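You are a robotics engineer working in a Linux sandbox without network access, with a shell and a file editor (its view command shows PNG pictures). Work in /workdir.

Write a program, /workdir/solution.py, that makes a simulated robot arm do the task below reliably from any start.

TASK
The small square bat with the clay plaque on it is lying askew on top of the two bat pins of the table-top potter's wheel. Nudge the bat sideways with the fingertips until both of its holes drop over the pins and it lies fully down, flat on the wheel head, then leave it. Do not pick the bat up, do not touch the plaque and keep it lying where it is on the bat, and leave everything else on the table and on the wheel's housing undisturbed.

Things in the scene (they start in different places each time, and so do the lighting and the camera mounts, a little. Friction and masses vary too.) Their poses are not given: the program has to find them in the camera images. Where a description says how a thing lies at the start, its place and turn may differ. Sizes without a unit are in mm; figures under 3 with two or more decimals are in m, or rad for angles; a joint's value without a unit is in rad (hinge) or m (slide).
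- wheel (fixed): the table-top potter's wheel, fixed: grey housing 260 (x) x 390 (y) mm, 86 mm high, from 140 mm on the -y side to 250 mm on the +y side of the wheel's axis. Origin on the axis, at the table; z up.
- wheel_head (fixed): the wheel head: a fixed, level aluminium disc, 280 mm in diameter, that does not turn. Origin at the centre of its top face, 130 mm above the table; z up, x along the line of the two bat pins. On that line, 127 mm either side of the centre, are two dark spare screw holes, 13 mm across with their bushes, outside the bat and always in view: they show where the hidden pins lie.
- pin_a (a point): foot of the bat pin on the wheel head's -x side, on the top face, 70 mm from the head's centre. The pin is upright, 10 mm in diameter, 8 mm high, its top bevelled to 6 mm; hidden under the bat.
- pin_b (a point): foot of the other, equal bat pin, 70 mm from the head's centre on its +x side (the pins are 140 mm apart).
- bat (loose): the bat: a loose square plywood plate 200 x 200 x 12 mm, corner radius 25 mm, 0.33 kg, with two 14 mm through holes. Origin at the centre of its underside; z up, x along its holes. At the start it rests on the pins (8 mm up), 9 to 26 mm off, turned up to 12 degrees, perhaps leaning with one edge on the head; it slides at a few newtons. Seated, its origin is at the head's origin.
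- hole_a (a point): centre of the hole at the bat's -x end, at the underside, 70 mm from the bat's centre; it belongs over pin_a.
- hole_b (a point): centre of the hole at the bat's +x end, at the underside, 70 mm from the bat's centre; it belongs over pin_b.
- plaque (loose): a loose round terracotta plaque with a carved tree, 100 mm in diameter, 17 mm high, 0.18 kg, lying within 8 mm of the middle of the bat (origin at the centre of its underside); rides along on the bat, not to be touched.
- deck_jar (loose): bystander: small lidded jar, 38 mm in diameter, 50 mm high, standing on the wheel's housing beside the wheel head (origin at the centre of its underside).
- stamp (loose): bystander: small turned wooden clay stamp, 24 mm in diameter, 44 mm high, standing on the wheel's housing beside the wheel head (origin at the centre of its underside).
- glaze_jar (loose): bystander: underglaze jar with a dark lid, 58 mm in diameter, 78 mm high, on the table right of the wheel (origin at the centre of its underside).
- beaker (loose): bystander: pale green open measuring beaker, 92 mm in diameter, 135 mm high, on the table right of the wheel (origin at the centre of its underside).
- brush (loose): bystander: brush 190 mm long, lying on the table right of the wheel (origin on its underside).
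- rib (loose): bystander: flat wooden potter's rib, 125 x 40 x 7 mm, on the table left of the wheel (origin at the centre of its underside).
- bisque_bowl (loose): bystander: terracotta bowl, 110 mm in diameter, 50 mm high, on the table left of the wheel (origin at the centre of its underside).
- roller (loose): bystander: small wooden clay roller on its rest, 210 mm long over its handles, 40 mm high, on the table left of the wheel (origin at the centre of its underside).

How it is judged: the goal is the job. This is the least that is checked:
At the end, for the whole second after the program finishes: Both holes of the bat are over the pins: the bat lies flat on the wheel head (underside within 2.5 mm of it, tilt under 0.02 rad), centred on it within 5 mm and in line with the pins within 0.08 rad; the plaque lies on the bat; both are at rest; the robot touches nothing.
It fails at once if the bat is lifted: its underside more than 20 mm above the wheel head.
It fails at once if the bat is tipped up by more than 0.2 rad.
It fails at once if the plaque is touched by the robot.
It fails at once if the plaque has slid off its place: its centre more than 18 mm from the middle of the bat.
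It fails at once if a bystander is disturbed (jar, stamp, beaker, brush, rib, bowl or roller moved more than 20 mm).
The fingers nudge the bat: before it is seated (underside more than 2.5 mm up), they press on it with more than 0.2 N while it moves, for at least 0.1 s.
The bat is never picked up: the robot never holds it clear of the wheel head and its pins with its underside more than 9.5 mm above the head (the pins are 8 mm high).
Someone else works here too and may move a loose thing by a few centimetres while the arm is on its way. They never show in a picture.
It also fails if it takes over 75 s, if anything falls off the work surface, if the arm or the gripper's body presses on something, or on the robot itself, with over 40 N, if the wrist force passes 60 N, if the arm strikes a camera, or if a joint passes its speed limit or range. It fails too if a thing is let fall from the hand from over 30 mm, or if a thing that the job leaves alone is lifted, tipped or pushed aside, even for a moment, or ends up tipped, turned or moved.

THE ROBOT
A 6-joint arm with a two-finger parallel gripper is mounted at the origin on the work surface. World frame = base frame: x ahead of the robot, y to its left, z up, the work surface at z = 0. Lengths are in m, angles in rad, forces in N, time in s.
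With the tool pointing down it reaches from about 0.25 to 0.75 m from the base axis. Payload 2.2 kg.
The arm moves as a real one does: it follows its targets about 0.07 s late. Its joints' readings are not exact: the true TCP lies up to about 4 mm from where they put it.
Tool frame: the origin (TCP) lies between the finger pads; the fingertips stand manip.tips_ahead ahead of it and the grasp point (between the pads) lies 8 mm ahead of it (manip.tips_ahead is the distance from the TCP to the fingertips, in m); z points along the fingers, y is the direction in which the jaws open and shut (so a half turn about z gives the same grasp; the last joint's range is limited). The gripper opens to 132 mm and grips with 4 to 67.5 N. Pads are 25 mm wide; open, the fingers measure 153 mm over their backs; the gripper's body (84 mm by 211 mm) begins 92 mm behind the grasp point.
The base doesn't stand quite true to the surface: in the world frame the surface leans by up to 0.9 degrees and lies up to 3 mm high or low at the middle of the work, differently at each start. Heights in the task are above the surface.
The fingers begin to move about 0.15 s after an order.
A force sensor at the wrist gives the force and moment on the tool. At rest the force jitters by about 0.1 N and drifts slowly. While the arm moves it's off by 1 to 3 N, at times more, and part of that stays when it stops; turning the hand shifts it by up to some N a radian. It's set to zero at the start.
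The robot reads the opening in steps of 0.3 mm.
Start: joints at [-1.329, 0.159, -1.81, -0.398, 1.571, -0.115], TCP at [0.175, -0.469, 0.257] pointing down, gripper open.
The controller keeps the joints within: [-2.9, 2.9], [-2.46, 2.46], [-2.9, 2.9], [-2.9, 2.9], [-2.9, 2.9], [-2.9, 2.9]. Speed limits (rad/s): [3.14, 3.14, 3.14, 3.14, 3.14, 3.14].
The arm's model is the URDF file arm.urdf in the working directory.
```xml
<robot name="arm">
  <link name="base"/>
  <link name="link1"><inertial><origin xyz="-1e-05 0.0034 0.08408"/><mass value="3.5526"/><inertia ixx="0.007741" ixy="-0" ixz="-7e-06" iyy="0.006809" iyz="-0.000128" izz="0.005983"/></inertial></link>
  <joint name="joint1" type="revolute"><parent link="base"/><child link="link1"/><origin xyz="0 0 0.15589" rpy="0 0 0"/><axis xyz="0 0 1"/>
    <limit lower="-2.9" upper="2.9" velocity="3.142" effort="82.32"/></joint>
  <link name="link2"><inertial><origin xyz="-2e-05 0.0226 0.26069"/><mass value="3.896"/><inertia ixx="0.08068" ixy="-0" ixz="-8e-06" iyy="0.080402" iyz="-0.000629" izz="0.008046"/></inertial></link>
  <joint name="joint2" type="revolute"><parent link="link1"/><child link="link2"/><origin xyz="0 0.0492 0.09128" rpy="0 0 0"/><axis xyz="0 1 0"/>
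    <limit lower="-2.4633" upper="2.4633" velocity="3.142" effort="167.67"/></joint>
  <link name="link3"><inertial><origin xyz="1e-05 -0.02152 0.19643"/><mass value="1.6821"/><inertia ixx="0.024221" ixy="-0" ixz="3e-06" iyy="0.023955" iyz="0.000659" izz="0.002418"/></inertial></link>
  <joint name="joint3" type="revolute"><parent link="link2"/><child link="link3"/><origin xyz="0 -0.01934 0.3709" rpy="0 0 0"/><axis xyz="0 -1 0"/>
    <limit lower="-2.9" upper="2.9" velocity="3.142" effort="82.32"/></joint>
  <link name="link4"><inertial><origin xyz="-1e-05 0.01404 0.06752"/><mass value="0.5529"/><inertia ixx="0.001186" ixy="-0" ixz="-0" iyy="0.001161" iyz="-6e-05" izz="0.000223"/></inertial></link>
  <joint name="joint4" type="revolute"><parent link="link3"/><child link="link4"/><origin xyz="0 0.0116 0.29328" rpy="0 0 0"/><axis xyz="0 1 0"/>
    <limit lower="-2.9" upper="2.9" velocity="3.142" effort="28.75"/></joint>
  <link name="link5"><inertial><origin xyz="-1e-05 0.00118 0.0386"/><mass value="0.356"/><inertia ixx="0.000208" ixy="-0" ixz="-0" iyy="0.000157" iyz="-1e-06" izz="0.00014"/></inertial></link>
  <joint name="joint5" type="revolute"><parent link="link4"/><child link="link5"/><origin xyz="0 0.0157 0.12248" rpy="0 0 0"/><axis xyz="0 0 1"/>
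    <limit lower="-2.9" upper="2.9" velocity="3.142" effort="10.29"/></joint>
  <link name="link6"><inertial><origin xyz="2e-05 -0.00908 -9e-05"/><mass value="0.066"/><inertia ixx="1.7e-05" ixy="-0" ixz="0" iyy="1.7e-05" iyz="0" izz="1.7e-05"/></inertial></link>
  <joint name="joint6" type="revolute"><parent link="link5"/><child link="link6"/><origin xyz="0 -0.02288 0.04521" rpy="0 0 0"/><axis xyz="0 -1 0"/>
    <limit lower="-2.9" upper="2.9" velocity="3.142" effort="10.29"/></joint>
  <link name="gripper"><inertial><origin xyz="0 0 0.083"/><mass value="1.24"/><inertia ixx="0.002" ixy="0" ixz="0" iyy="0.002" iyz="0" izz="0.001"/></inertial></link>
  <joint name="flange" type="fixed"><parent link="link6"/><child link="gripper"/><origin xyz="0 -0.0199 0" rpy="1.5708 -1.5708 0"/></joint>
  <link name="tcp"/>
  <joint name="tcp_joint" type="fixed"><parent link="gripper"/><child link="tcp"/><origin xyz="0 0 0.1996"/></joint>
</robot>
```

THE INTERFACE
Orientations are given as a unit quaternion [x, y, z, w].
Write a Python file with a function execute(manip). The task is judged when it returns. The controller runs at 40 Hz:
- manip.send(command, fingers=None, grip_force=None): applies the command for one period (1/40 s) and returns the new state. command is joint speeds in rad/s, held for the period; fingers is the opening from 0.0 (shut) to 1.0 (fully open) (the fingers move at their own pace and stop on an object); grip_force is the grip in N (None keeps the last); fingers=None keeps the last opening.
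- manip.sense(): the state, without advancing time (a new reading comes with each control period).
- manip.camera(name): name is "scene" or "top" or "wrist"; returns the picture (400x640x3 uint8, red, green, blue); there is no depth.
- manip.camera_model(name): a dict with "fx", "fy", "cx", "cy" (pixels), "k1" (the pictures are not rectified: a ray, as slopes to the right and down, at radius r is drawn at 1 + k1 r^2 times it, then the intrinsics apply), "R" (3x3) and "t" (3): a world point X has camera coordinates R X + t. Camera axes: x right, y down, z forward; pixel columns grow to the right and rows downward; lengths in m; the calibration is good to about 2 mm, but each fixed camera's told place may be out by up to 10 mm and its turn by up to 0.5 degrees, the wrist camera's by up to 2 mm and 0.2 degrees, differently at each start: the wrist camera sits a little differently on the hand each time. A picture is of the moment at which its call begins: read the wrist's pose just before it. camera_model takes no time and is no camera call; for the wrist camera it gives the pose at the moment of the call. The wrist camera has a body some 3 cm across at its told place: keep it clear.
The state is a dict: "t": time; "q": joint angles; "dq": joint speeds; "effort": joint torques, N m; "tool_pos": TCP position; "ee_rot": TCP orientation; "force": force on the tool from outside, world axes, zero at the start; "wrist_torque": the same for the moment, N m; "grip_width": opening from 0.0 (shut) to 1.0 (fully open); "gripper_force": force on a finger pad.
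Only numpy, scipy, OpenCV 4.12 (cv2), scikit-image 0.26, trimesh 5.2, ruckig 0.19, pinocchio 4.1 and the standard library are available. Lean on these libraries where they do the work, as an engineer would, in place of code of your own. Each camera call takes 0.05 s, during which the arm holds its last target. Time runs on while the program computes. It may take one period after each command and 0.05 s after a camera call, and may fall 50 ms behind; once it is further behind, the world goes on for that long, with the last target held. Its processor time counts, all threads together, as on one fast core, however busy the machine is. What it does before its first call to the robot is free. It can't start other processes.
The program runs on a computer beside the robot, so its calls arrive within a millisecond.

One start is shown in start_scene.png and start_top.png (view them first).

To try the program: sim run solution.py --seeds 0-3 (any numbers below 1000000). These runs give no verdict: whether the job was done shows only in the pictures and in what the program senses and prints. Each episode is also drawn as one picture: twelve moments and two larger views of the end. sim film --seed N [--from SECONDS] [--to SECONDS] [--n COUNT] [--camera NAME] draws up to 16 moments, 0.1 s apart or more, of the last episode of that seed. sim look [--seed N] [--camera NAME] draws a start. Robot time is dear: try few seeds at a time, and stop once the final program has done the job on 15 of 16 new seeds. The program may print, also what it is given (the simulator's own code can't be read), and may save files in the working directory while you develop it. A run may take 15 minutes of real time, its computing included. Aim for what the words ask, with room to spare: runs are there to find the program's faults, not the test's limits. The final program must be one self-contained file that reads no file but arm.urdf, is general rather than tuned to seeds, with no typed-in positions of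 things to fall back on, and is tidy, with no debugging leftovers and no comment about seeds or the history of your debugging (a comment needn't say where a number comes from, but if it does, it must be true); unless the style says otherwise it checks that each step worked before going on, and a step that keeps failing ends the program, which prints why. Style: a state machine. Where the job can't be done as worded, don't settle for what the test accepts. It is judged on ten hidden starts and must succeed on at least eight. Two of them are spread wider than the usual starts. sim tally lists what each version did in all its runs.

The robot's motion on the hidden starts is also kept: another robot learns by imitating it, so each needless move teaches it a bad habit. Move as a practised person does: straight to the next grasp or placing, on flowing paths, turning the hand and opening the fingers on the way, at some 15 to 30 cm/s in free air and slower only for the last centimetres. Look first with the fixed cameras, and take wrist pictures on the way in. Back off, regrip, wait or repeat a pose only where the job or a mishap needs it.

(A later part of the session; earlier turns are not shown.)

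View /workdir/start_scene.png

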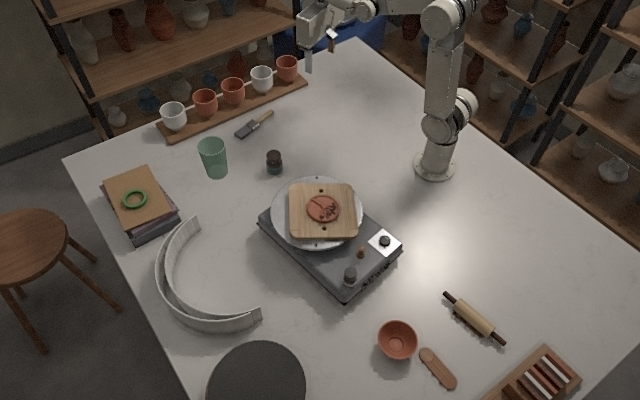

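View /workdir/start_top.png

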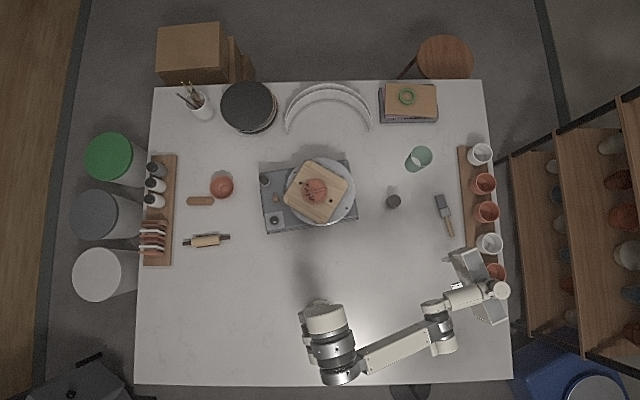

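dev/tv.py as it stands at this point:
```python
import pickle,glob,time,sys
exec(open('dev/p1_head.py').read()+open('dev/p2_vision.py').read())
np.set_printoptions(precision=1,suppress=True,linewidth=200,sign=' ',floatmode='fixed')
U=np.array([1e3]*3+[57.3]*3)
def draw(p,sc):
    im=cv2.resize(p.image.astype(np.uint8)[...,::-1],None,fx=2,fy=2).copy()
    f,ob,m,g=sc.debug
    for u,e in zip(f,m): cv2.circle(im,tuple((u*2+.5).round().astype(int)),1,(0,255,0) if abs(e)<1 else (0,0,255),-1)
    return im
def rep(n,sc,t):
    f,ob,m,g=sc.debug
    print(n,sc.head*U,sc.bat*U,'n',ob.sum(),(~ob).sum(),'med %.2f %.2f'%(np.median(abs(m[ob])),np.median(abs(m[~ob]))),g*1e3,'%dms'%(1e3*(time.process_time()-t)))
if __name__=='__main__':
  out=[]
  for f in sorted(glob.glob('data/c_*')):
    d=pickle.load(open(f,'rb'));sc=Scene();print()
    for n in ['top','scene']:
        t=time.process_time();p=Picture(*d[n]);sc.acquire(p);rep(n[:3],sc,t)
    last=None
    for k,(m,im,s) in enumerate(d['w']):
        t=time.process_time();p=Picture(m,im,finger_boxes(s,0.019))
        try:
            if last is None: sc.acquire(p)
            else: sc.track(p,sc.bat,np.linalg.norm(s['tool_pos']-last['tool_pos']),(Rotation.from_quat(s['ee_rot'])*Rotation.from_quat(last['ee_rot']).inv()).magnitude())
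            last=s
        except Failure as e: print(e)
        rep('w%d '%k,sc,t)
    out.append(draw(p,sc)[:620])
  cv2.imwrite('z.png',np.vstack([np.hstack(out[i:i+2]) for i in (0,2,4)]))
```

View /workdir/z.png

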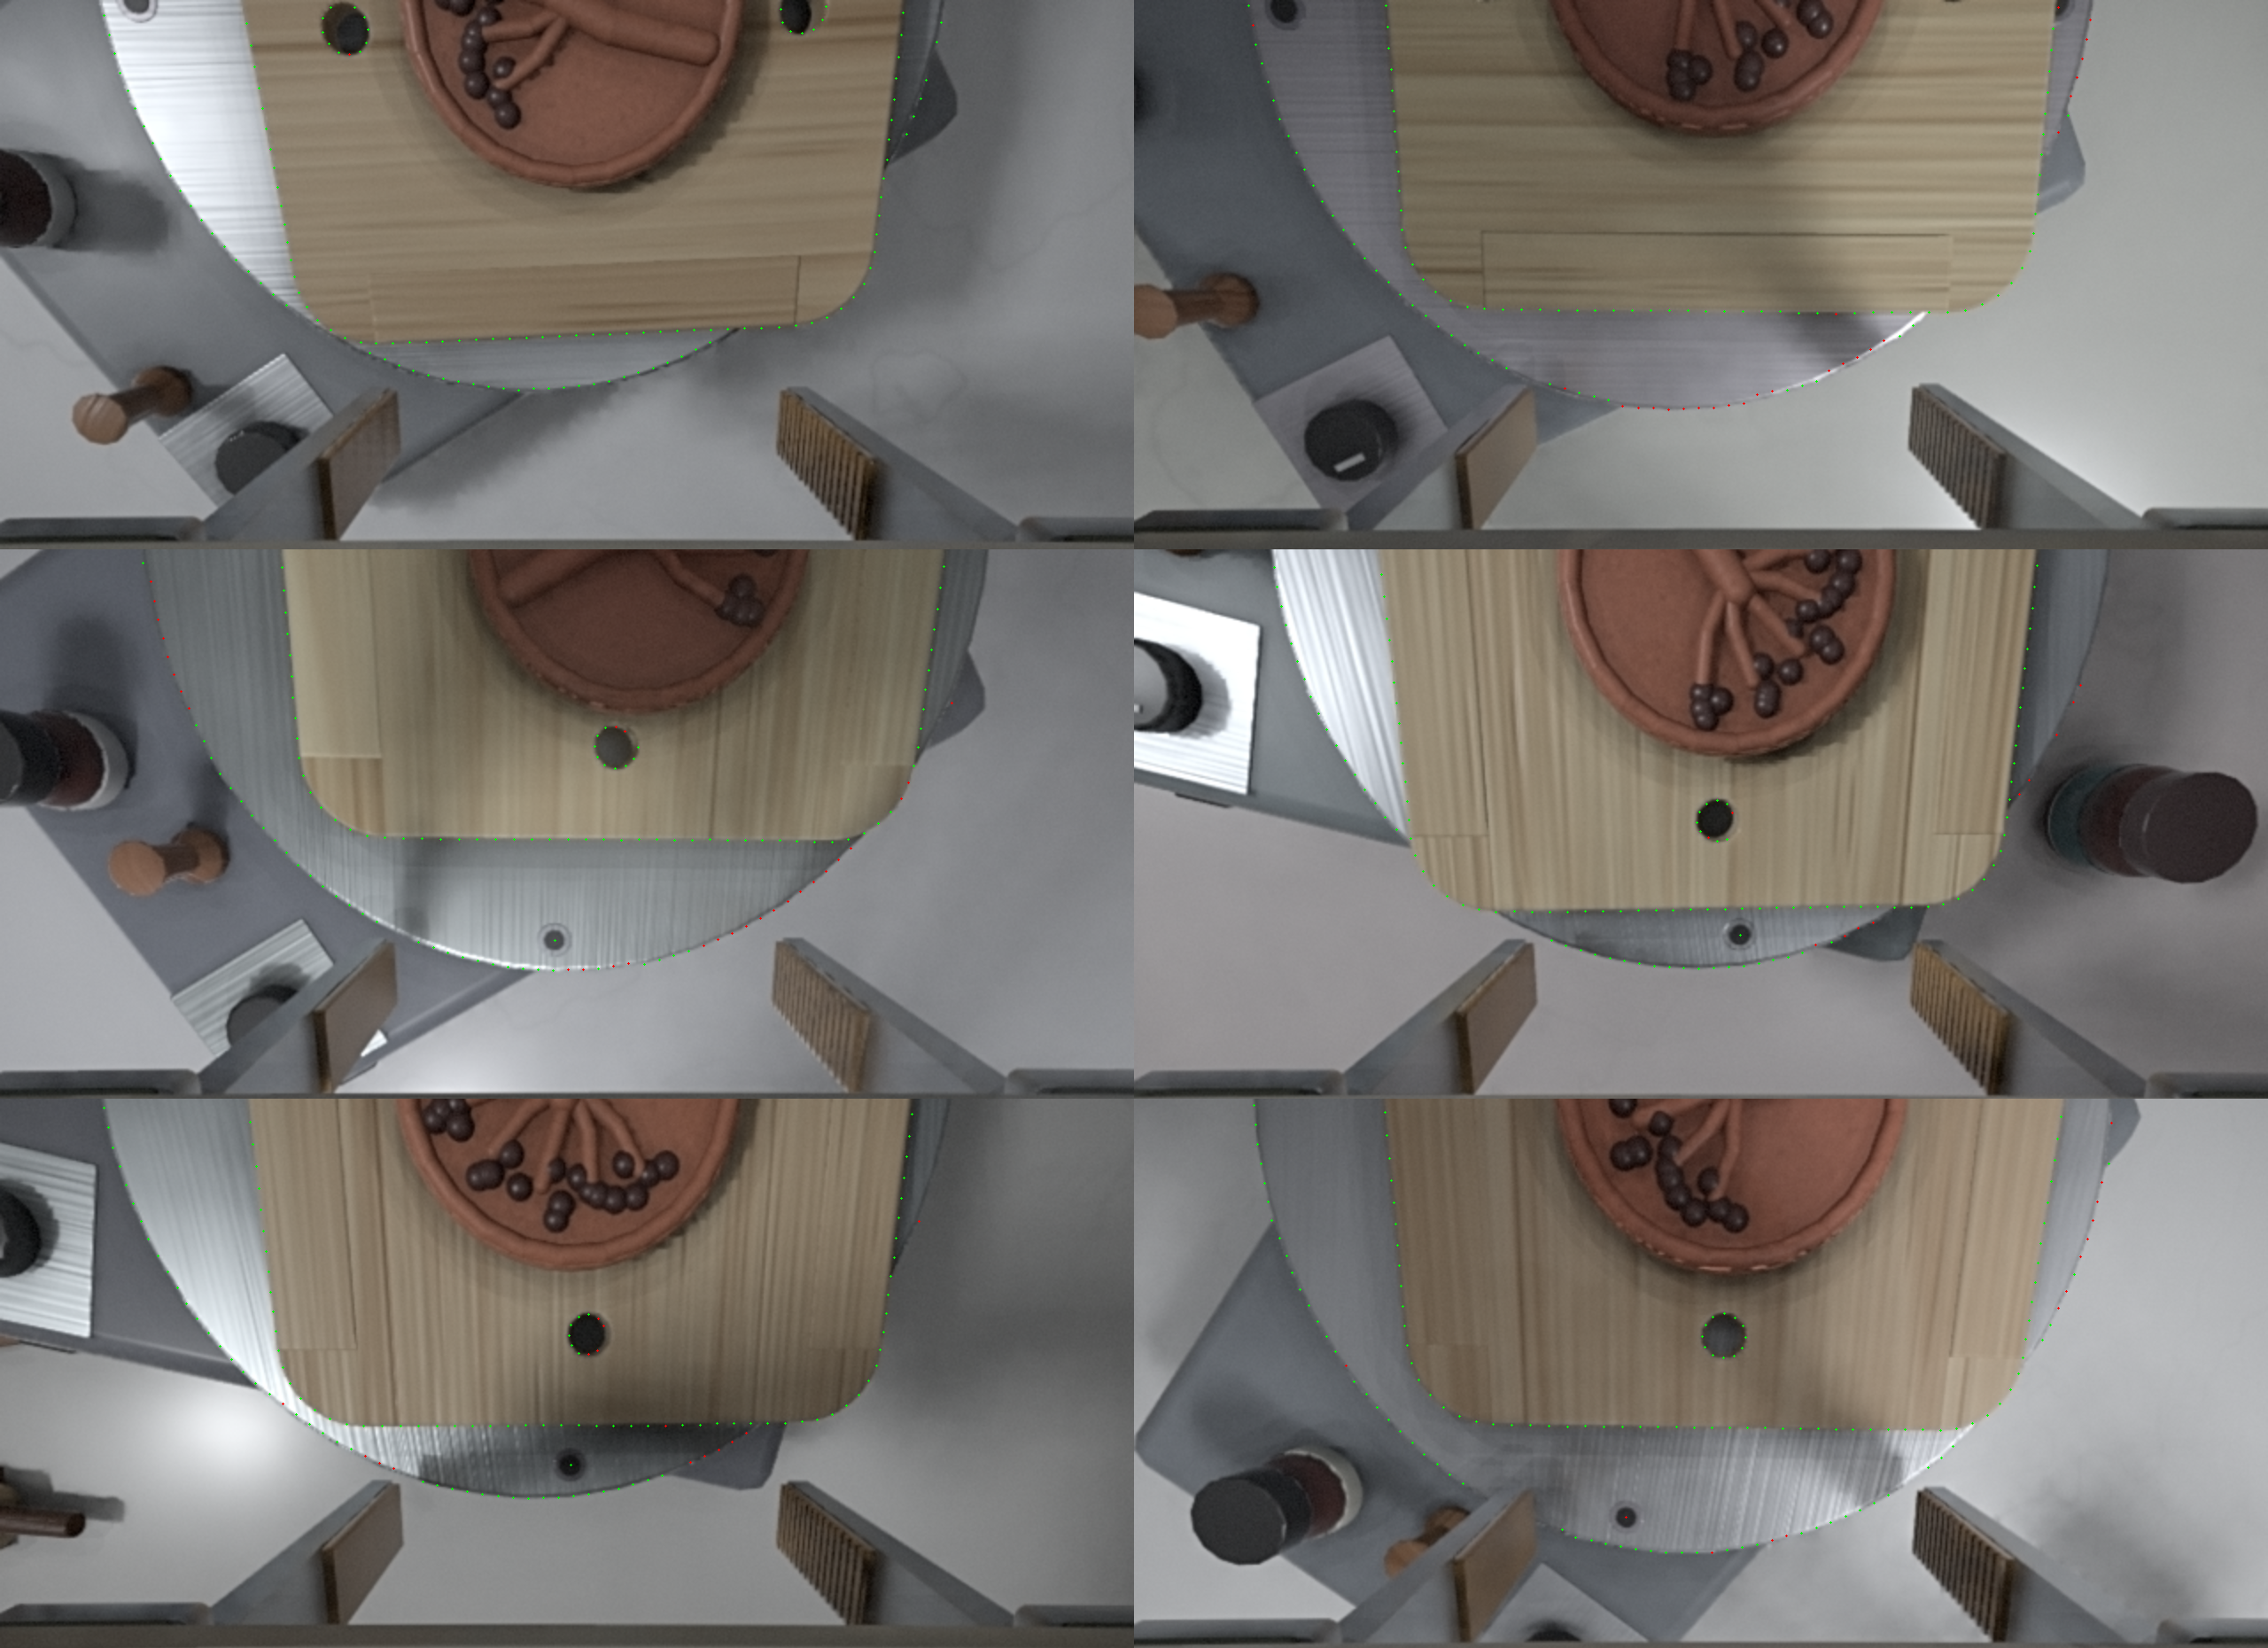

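```bash
cd /workdir; cat > dev/t2.py <<'E'
import sys;sys.path.insert(0,'dev')
from tv import *
np.set_printoptions(precision=3)
d=pickle.load(open(sorted(glob.glob('data/c_*'))[0],'rb'))
L=d['log']
for k in list(range(64,78))+list(range(150,len(L),2)):
    q,s=L[k];print(k,'%.3f'%s['t'],(q-s['q'])*1e3,s['dq'][0].round(3),s['force'],s['wrist_torque'])
for n in ('top','scene'):
    cv2.imwrite('z_%s.png'%n,d[n][1][...,::-1])
import cProfile,pstats
sc=Scene();sc.acquire(Picture(*d['top']));m,im,s=d['w'][0]
cProfile.run("sc.acquire(Picture(m,im,finger_boxes(s,0.019)))",'/tmp/p');pstats.Stats('/tmp/p').sort_stats('cumtime').print_stats(18)
im=d['w'][5][1]
cv2.imwrite('z.png',np.vstack([cv2.resize(im[190:300,130:530,::-1],None,fx=5,fy=5,interpolation=cv2.INTER_CUBIC),cv2.resize(pickle.load(open(sorted(glob.glob('data/c_*'))[2],'rb'))['w'][5][1][190:300,130:530,::-1],None,fx=5,fy=5,interpolation=cv2.INTER_CUBIC)]))
E
OMP_NUM_THREADS=1 python3 dev/t2.py
```

View /workdir/z.png

```text
64 1.725 [59.910  8.352 17.345 12.443 -0.021 31.421] 0.97 [ 1.826 -0.766 -0.113] [ 0.016 -0.013  0.001]
65 1.750 [58.710 10.669 19.103 11.589 -0.050 30.872] 0.955 [ 0.664 -0.671 -0.126] [ 0.041 -0.003  0.002]
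66 1.775 [57.379 13.468 20.301 11.003 -0.030 30.222] 0.938 [ 0.428 -0.234 -0.898] [ 0.020  0.003 -0.012]
67 1.800 [55.871 16.478 21.010 10.623 -0.038 29.518] 0.919 [ 0.014 -0.291 -0.398] [ 0.043  0.014 -0.008]
68 1.825 [54.241 18.999 21.434 10.429 -0.042 28.704] 0.898 [-0.215 -0.206  0.169] [ 0.043  0.015 -0.004]
69 1.850 [52.521 21.000 21.643 10.263 -0.041 27.819] 0.873 [-0.303 -1.317  0.380] [ 0.038  0.005  0.003]
70 1.925 [21.733 17.588 14.452  8.850 -0.241 15.235] 0.324 [ 1.852  2.750 -0.209] [ 0.340 -0.156  0.025]
71 1.950 [ 32.615  20.320  17.639   9.296   0.153  20.041] 0.373 [-0.529 -4.479 -0.009] [-0.264  0.084 -0.006]
72 1.975 [ 39.747  22.673  20.504   9.265   0.170  21.870] 0.515 [-1.155 -3.592 -0.220] [-0.245  0.134 -0.019]
73 2.000 [ 42.792  24.254  22.385   8.933   0.079  22.274] 0.623 [-1.519 -1.181 -0.027] [-0.114  0.089 -0.016]
74 2.025 [ 43.101  25.102  23.306   8.616   0.029  21.944] 0.673 [-1.572 -0.305 -0.122] [-0.045  0.046 -0.011]
75 2.050 [41.875 25.495 23.561  8.454 -0.015 21.201] 0.682 [-1.535 -0.087 -0.660] [-0.011  0.030 -0.005]
76 2.075 [39.967 25.583 23.386  8.375 -0.021 20.298] 0.668 [-1.169  0.716 -0.132] [ 0.034  0.005 -0.004]
77 2.100 [37.752 25.475 23.007  8.355 -0.045 19.294] 0.643 [-1.287 -0.062  0.005] [ 0.043 -0.009 -0.006]
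150 4.125 [  0.789  10.063 -12.192 -21.293  -0.003   0.297] 0.004 [-0.007 -0.233 -1.126] [ 0.005  0.008 -0.003]
152 4.175 [  0.690   7.089  -9.463 -15.910  -0.008   0.202] 0.003 [ 0.268  0.214 -1.041] [-0.007  0.003  0.009]
154 4.225 [  0.603   4.399  -6.991 -10.511  -0.003   0.109] 0.004 [ 0.150 -0.005 -0.709] [ 0.001  0.005  0.004]
156 4.275 [ 0.456  2.252 -4.807 -5.861 -0.005  0.060] 0.002 [ 0.275 -0.145 -0.716] [ 0.004  0.004 -0.002]
158 4.325 [ 0.357  0.866 -3.201 -2.601 -0.007  0.029] 0.001 [-0.490 -0.286 -0.901] [ 0.005  0.003  0.003]
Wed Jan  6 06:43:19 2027    /tmp/p

         8352 function calls in 0.422 seconds

   Ordered by: cumulative time
   List reduced from 219 to 18 due to restriction <18>

   ncalls  tottime  percall  cumtime  percall filename:lineno(function)
        1    0.000    0.000    0.422    0.422 {built-in method builtins.exec}
        1    0.000    0.000    0.422    0.422 <string>:1(<module>)
        1    0.000    0.000    0.420    0.420 <string>:290(acquire)
       58    0.338    0.006    0.338    0.006 {matchTemplate}
        1    0.004    0.004    0.329    0.329 <string>:178(search_bat)
       57    0.000    0.000    0.320    0.006 <string>:184(total)
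        1    0.002    0.002    0.050    0.050 <string>:313(fit)
        1    0.003    0.003    0.041    0.041 <string>:204(search_head)
        4    0.001    0.000    0.038    0.009 <string>:350(measure)
       73    0.013    0.000    0.016    0.000 <string>:126(project)
       11    0.003    0.000    0.015    0.001 <string>:245(find_edges)
      291    0.014    0.000    0.014    0.000 {method 'reduce' of 'numpy.ufunc' objects}
        9    0.003    0.000    0.012    0.001 <string>:145(clear_of_bat)
        8    0.002    0.000    0.012    0.001 <string>:220(darkness)
        7    0.000    0.000    0.010    0.001 <string>:361(add_bat_edges)
        2    0.000    0.000    0.008    0.004 <string>:140(plan_view)
       18    0.001    0.000    0.008    0.000 <string>:66(outside_bat)
       78    0.002    0.000    0.006    0.000 <string>:57(place)
```

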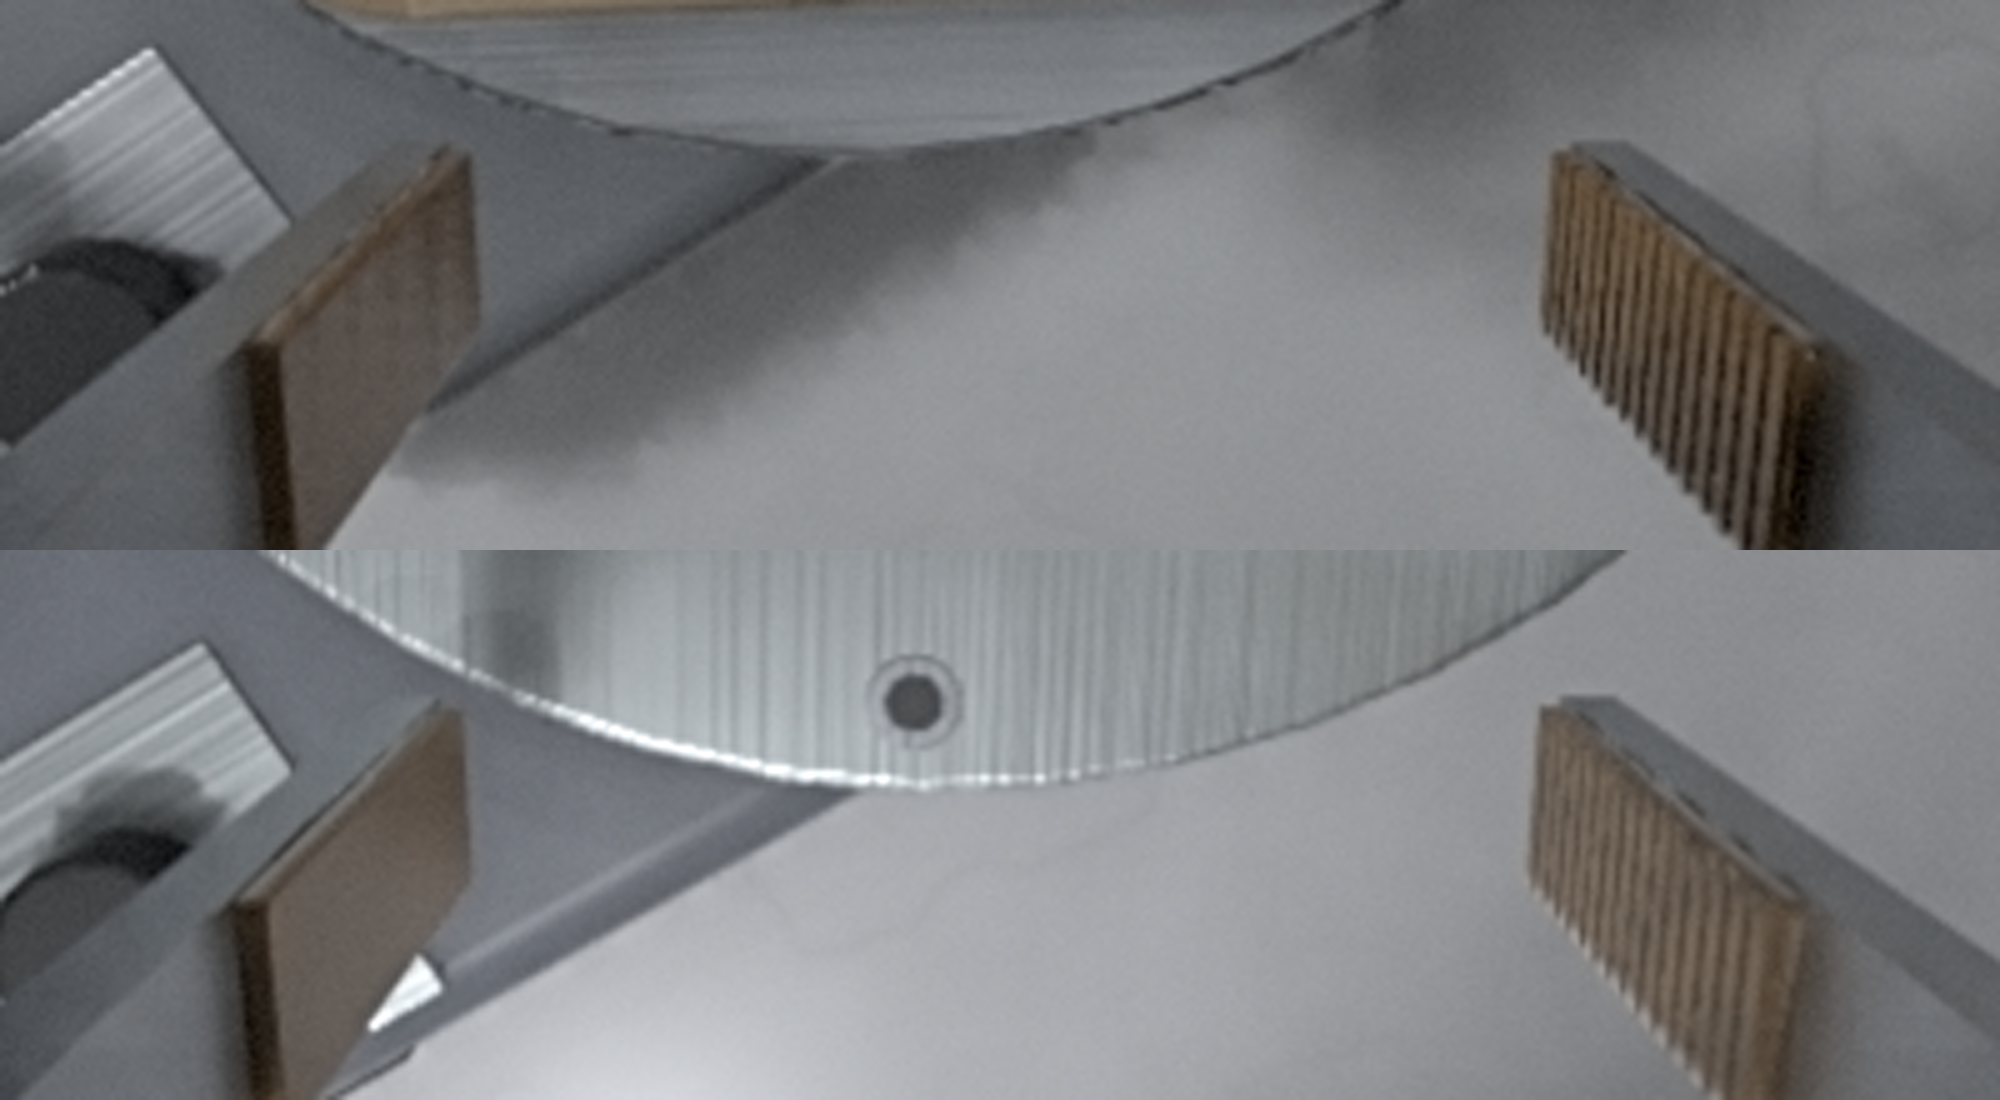

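```bash
cd /workdir; cat > dev/p3_arm.py <<'E'
# ---------------------------------------------------------------- the arm

class Arm:
    """Moves the hand smoothly to goals that may change on the way.

    A hand pose is (x, y, z, heading, lean): the point between the fingertips, the
    direction that the camera's side of the hand faces, and its lean that way."""

    PERIOD = 1 / 40
    JOINT_SPEED = 2.6
    JOINT_RANGE = np.array([2.85, 2.4, 2.85, 2.85, 2.85, 2.85])
    ELBOW_BEND = 0.4  # least bend, to keep away from the stretched arm's singularity

    def __init__(self, manip):
        self.model = pin.buildModelFromUrdf("arm.urdf")
        self.data = self.model.createData()
        self.tcp = self.model.getFrameId("tcp")
        self.manip, self.tips_ahead = manip, manip.tips_ahead
        self.state = manip.sense()
        self.q = np.array(self.state["q"])
        self.opening = None
        self.otg = ruckig.Ruckig(5, self.PERIOD)
        self.motion, self.output = ruckig.InputParameter(5), ruckig.OutputParameter(5)
        self.motion.current_position = self.motion.target_position = self.measured_pose()
        self.arrived = True

    @property
    def pose(self):
        """The pose last commanded."""
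        return np.array(self.motion.current_position)

    def measured_pose(self):
        axes = Rotation.from_quat(self.state["ee_rot"]).as_matrix()
        q = self.state["q"]
        heading = q[0] - q[5] + wrap(np.arctan2(axes[0, 1], -axes[1, 1]) - q[0] + q[5])
        return np.r_[self.state["tool_pos"] + self.tips_ahead * axes[:, 2], heading, -np.arcsin(axes[2, 0])]

    def solve(self, pose, q, iterations):
        """Joint angles for a hand pose, starting from q, and the error that remains."""
        axes = pin.rpy.rpyToMatrix(np.pi, pose[4], pose[3])
        position = pose[:3] - self.tips_ahead * axes[:, 2]
        for _ in range(iterations):
            jacobian = pin.computeFrameJacobian(self.model, self.data, q, self.tcp, pin.LOCAL_WORLD_ALIGNED)
            now = pin.updateFramePlacement(self.model, self.data, self.tcp)
            error = np.r_[position - now.translation, pin.log3(axes @ now.rotation.T)]
            if np.abs(error).max() < 1e-6:
                break
            change = np.linalg.solve(jacobian.T @ jacobian + 1e-5 * np.eye(6), jacobian.T @ error)
            q = q + change / max(1, np.abs(change).max() / 0.3)
        return q, np.abs(error).max()

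    def can_reach(self, pose):
        azimuth = np.arctan2(pose[1], pose[0])
        q, error = self.solve(pose, np.array([azimuth, 0.6, -1.3, -0.3, np.pi / 2, azimuth - pose[3]]), 12)
        return error < 1e-4 and q[2] < -self.ELBOW_BEND and (np.abs(q) < self.JOINT_RANGE).all()

    def head_for(self, goal, speed, climb_speed=0.2, spin=1.6):
        """Go straight across to the goal at `speed`, while the height changes at its own pace."""
        way = np.abs(goal[:2] - self.pose[:2]) + 1e-4
        across = speed * np.maximum(way / np.linalg.norm(way), 0.3)
        m = self.motion
        m.target_position = goal
        m.max_velocity = [*across, climb_speed, spin, 0.5]
        m.max_acceleration = [0.6, 0.6, 0.7, 4.0, 2.0]
        m.max_jerk = [4.0, 4.0, 5.0, 25.0, 15.0]
        together, alone = ruckig.Synchronization.Time, ruckig.Synchronization.No
        m.per_dof_synchronization = [together, together, alone, together, together]

    def step(self):
        """One control period."""
        self.arrived = self.otg.update(self.motion, self.output) == ruckig.Result.Finished
        self.output.pass_to_input(self.motion)
        q, error = self.solve(self.pose, self.q, 6)
        if error > 0.002 or (np.abs(q) > self.JOINT_RANGE + 0.03).any():
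            raise Failure("the hand's path leaves the arm's reach")
        speeds = (q - self.q) / self.PERIOD
        speeds /= max(1, np.abs(speeds).max() / self.JOINT_SPEED)
        self.q = self.q + speeds * self.PERIOD
        self.state = self.manip.send(speeds, fingers=self.opening)


E
cat > dev/rec.py <<'E'

# ---- development wrapper
import pickle as _pk, time as _tm
class _Rec:
    def __init__(s,m): s.m=m; s.log=[]; s.pics=[]; s.tips_ahead=m.tips_ahead
    def sense(s): return s.m.sense()
    def camera_model(s,n): return s.m.camera_model(n)
    def camera(s,n):
        st=s.m.sense(); cm=s.m.camera_model(n); im=s.m.camera(n); s.pics.append((n,cm,im,st)); return im
    def send(s,c,**k):
        st=s.m.send(c,**k); s.log.append((np.array(c),st)); return st
_execute=execute
_LOG=[]
def _wrapfit():
    f=Scene.fit
    def fit(self,picture,*a):
        try:
            f(self,picture,*a); ok=True
        except Failure:
            ok=False; raise
        finally:
            _LOG.append((len(_R.pics)-1,ok,None if self.head is None else self.head.copy(),None if self.bat is None else self.bat.copy()))
    Scene.fit=fit
def execute(manip):
    global _R
    _R=_Rec(manip); _wrapfit()
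    try: _execute(_R)
    finally:
        top=manip.camera_model('top')
        name='data/r_%d_%d.pkl'%(_tm.time(),top['fx']*100); print(name)
        _pk.dump(dict(log=_R.log,pics=_R.pics,fits=_LOG),open(name,'wb'))
E
cat > dev/x1.py <<'E'
def execute(manip):
    np.set_printoptions(precision=1,suppress=True,linewidth=200)
    arm=Arm(manip);sc=Scene()
    sc.acquire(Picture(manip.camera_model('top'),manip.camera('top')))
    def pic():
        s=arm.state=manip.sense();return Picture(manip.camera_model('wrist'),manip.camera('wrist'),finger_boxes(s,0.019))
    def go(g,v):
        arm.head_for(g,v);arm.step()
        while not arm.arrived: arm.step()
    def pre(d,z):
        h=wrap(sc.head[5]+sc.bat[5]+0.3,np.pi/2)-0.3
        c=place(sc.head,sc.bat[None,:3])[0]
        return np.r_[c[:2]-unit(h)*(0.1125+d),sc.head[2]+z,h,0]
    arm.opening=110/132
    go(pre(0.006,0.1),0.28);sc.acquire(pic());go(pre(0.006,0.03),0.1);sc.track(pic(),sc.bat,0.07,0);g=pre(0.005,0.0065);go(g,0.1)
    h=g[3];n=unit(h);t=unit(h+np.pi/2)
    side=np.sign(-(turn(sc.head[5])@sc.bat[:2])@t)
    for dn,dt in [(0.010,0),(0.007,0.016*side)]:
        g=g+np.r_[dn*n+dt*t,0,0,0];arm.head_for(g,0.015);k=0
        while True:
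            arm.step();k+=1
            if k%6==0 or arm.arrived:
                p=pic();sc.track(p,sc.bat,0.003,0);hp=arm.measured_pose();c=place(sc.head,sc.bat[None,:3])[0]
                print('%.2f'%arm.state['t'],'hand',turn(h).T@(hp[:2])*1e3,'%.1f'%((hp[2]-sc.head[2])*1e3),'bat',turn(h).T@c[:2]*1e3,'rel',turn(h).T@(c[:2]-hp[:2])*1e3,sc.bat*([1e3]*3+[57.3]*3),'F',turn(h).T@arm.state['force'][:2],arm.state['force'][2].round(1))
            if arm.arrived:break
E
cat dev/p1_head.py dev/p2_vision.py dev/p3_arm.py dev/x1.py dev/rec.py > dev/run.py; sim run dev/run.py --seeds 1-3
```

```text
seed 1: ran (8.33 s, 0.33 s of it while the program computed)
  peaks (forces smoothed over 0.04 s; joint_speed as a share of its limit): {'wrist_N': 1.51, 'joint_speed': 0.25}
  printed:
    4.36 hand [397.3  78.7] 7.0 bat [514.3  78.7] rel [117.   0.] [-14.3  15.9   6.9  -4.   -0.    1.1] F [-0.1  0.9] 0.2
    4.56 hand [398.   78.7] 6.0 bat [514.3  78.7] rel [116.3   0. ] [-14.5  15.8   7.   -4.   -0.    1.1] F [0.1 0.8] -0.1
    4.76 hand [402.2  78.6] 7.4 bat [514.4  78.7] rel [112.2   0.1] [-14.4  15.7   7.   -4.   -0.    1.1] F [-1.   1.1] 0.0
    4.96 hand [404.5  78.6] 7.4 bat [516.7  78.4] rel [112.1  -0.2] [-16.6  15.9   6.9  -4.   -0.    1. ] F [-1.3  0.2] -0.7
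    5.16 hand [406.8  78.7] 7.4 bat [518.9  78.5] rel [112.1  -0.2] [-18.8  15.7   6.9  -4.   -0.1   1. ] F [-0.9  0.6] -0.6
    5.26 hand [407.6  78.7] 7.5 bat [519.8  78.6] rel [112.2  -0.2] [-19.5  15.5   6.9  -4.   -0.1   1. ] F [-1.   1.2] -0.7
    5.46 hand [407.7  78.7] 7.5 bat [519.8  78.6] rel [112.1  -0.2] [-19.6  15.5   6.9  -4.   -0.1   1. ] F [-1.2  1. ] -0.7
    5.66 hand [409.1  78.9] 7.5 bat [521.2  78.4] rel [112.2  -0.5] [-21.   15.6   6.9  -4.   -0.1   0.8] F [-1.2  0.4] -0.7
    5.86 hand [410.1  81.6] 7.7 bat [522.6  79.4] rel [112.5  -2.2] [-22.4  14.4   7.   -3.9  -0.1   0.5] F [-0.8 -0.4] -0.2
    6.06 hand [410.5  84.8] 7.5 bat [523.3  79.9] rel [112.8  -4.8] [-23.2  13.7   7.   -4.   -0.1   0.3] F [-0.6 -0.4] 0.3
    6.26 hand [411.4  87.3] 7.6 bat [524.7  81.2] rel [113.3  -6.2] [-24.7  12.4   7.1  -4.   -0.1  -0.2] F [-1.3  0.2] 0.1
    6.46 hand [412.1  89.5] 7.5 bat [525.7  81.9] rel [113.6  -7.6] [-25.8  11.6   7.1  -4.   -0.1  -0.5] F [-1.3 -0.2] 0.1
    6.66 hand [413.   91.5] 7.5 bat [527.   82.7] rel [114.   -8.8] [-27.   10.7   7.2  -4.1  -0.1  -1. ] F [-1.  -0.2] 0.2
    6.86 hand [413.9  93.6] 7.5 bat [528.2  83.7] rel [114.4  -9.9] [-28.3   9.7   7.3  -4.1  -0.1  -1.4] F [-0.9  0.4] 0.2
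    6.98 hand [414.4  94.6] 7.5 bat [529.   84.2] rel [114.6 -10.4] [-29.1   9.1   7.3  -4.1  -0.1  -1.7] F [-0.6  0. ] 0.2
    data/r_1799217875_30165.pkl
seed 2: ran (7.94 s, 0.19 s of it while the program computed)
  peaks (forces smoothed over 0.04 s; joint_speed as a share of its limit): {'wrist_N': 2.12, 'joint_speed': 0.25}
  printed:
    3.94 hand [ 393.2 -115.5] 6.8 bat [ 510.5 -115. ] rel [117.3   0.5] [-11.8  -5.3   7.7   3.9   0.   -7.8] F [0.1 0.5] 0.6
    4.14 hand [ 393.8 -115.8] 5.8 bat [ 510.7 -114.9] rel [116.9   0.8] [-11.7  -5.2   7.7   3.8   0.   -7.7] F [-0.6 -0. ] 0.0
    4.34 hand [ 397.8 -117.1] 7.1 bat [ 510.7 -115. ] rel [112.9   2.1] [-11.8  -5.3   7.7   3.9   0.   -7.7] F [0.5 0.2] 0.1
    4.54 hand [ 400.6 -116.3] 7.3 bat [ 511.9 -114.6] rel [111.4   1.8] [-10.5  -4.9   7.7   3.8   0.   -7.8] F [-1.5 -0.5] 1.3
    4.74 hand [ 402.9 -115.7] 7.3 bat [ 514.3 -113.8] rel [111.4   1.9] [-8.  -4.4  7.7  3.9  0.  -7.7] F [-1.2 -0.3] 1.5
    4.84 hand [ 403.7 -115.6] 7.3 bat [ 515.1 -113.7] rel [111.4   1.9] [-7.3 -4.4  7.7  3.9  0.  -7.7] F [-1.  -0.2] 1.3
    5.04 hand [ 403.7 -114.9] 7.1 bat [ 515.1 -113.6] rel [111.4   1.3] [-7.3 -4.4  7.7  3.9  0.  -7.7] F [-1.1 -0.9] -0.2
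    5.24 hand [ 404.5 -112.9] 7.1 bat [ 516.3 -112.7] rel [111.8   0.2] [-6.  -3.6  7.8  3.9  0.  -8.1] F [-1.2 -0.7] 0.4
    5.44 hand [ 405.5 -110.9] 7.1 bat [ 517.8 -111.7] rel [112.2  -0.8] [-4.4 -2.8  7.9  3.9  0.  -8.4] F [-1.4 -0.5] 0.8
    5.64 hand [ 406.2 -108.7] 7.0 bat [ 518.8 -110.9] rel [112.6  -2.2] [-3.2 -2.1  7.9  3.9  0.  -8.7] F [-1.  -0.4] 0.4
    5.84 hand [ 407.1 -106.7] 7.0 bat [ 520.1 -109.7] rel [113.  -3.] [-1.8 -1.2  7.9  3.9  0.  -9.2] F [-1.1 -0.9] 0.8
    6.04 hand [ 408.1 -104.7] 7.1 bat [ 521.4 -108.6] rel [113.3  -4. ] [-0.4 -0.2  8.   3.8  0.  -9.5] F [-0.9 -0.4] 0.4
    6.24 hand [ 409.  -102.6] 7.1 bat [ 522.7 -107.6] rel [113.7  -5. ] [ 1.1  0.6  8.1  3.9  0.  -9.9] F [-0.9 -0.9] 0.2
    6.44 hand [ 409.9 -100.6] 7.1 bat [ 524.  -106.6] rel [114.1  -6. ] [  2.5   1.5   8.1   3.9   0.  -10.3] F [-0.9 -0.7] 0.4
    6.59 hand [410.3 -99.3] 7.0 bat [ 524.7 -106.1] rel [114.3  -6.8] [  3.2   1.8   8.2   3.9   0.  -10.5] F [-1.  -0.5] 0.1
    data/r_1799217877_30165.pkl
seed 3: ran (8.45 s, 0.33 s of it while the program computed)
  peaks (forces smoothed over 0.04 s; joint_speed as a share of its limit): {'wrist_N': 1.58, 'joint_speed': 0.26}
  printed:
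    4.47 hand [361.7 192.4] 6.9 bat [478.8 192.4] rel [117.1   0. ] [-15.9  15.8   7.   -4.   -0.    0. ] F [-0.5 -0.4] -0.1
    4.67 hand [362.1 192.5] 5.8 bat [478.8 192.4] rel [116.7  -0.1] [-15.6  15.5   7.   -4.   -0.    0. ] F [-0.8 -0.3] -0.6
    4.88 hand [365.7 193.8] 7.0 bat [479.4 192.7] rel [113.7  -1.2] [-15.2  14.7   7.   -4.    0.    0. ] F [-1.5 -0.1] -0.9
    5.08 hand [368.4 193.8] 7.1 bat [481.9 193.1] rel [113.5  -0.7] [-14.7  12.1   7.2  -4.1   0.    0.2] F [-0.6  0.2] -1.1
    5.28 hand [371. 193.] 7.1 bat [484.6 192. ] rel [113.6  -1. ] [-15.8   9.5   7.3  -4.2  -0.    0.2] F [-1.5  0.6] -1.2
    5.38 hand [372.  192.7] 7.1 bat [485.6 191.6] rel [113.6  -1.1] [-16.2   8.6   7.4  -4.3   0.    0.2] F [-1.2  0.4] -1.0
    5.58 hand [372.1 192.6] 7.1 bat [485.7 191.5] rel [113.6  -1.1] [-16.3   8.4   7.4  -4.3   0.    0.2] F [-1.5  0.3] -0.7
    5.78 hand [373.8 193.2] 7.0 bat [487.4 191.6] rel [113.6  -1.6] [-16.2   6.8   7.5  -4.3   0.   -0.1] F [-0.9 -0.1] -0.7
    5.97 hand [374.7 195.2] 7.0 bat [488.5 192. ] rel [113.7  -3.3] [-15.8   5.7   7.6  -4.4  -0.   -0.3] F [-1.  -0.9] -0.7
    6.17 hand [375.1 198.5] 7.1 bat [489.2 192.7] rel [114.1  -5.8] [-15.2   4.9   7.7  -4.4   0.   -0.5] F [-1.3 -1.4] -0.1
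    6.38 hand [375.7 201.1] 7.2 bat [490.4 193.8] rel [114.6  -7.3] [-14.2   3.7   7.8  -4.3   0.   -0.9] F [-1.3 -0.9] -0.7
    6.58 hand [376.5 203.2] 7.1 bat [491.5 194.8] rel [115.   -8.4] [-13.2   2.7   7.9  -4.4   0.   -1.4] F [-1.5 -1. ] 0.2
    6.78 hand [377.4 205.2] 7.1 bat [492.7 195.9] rel [115.3  -9.3] [-12.3   1.4   8.   -4.4   0.   -1.7] F [-1.3 -0.9] 0.2
    6.97 hand [378.3 207.3] 7.2 bat [494. 197.] rel [115.7 -10.2] [-11.4   0.2   8.1  -4.3   0.   -2.1] F [-1.6 -1.2] -0.3
    7.10 hand [378.9 208.4] 7.4 bat [494.8 197.7] rel [115.9 -10.7] [-11.   -0.8   8.3  -4.2   0.1  -2.3] F [-1.1 -1.3] -0.1
    data/r_1799217876_30165.pkl
seed 1 drawn, picture: /workdir/pics/film_10_1.png
seed 2 drawn, picture: /workdir/pics/film_10_2.png
seed 3 drawn, picture: /workdir/pics/film_10_3.png
3 run
```

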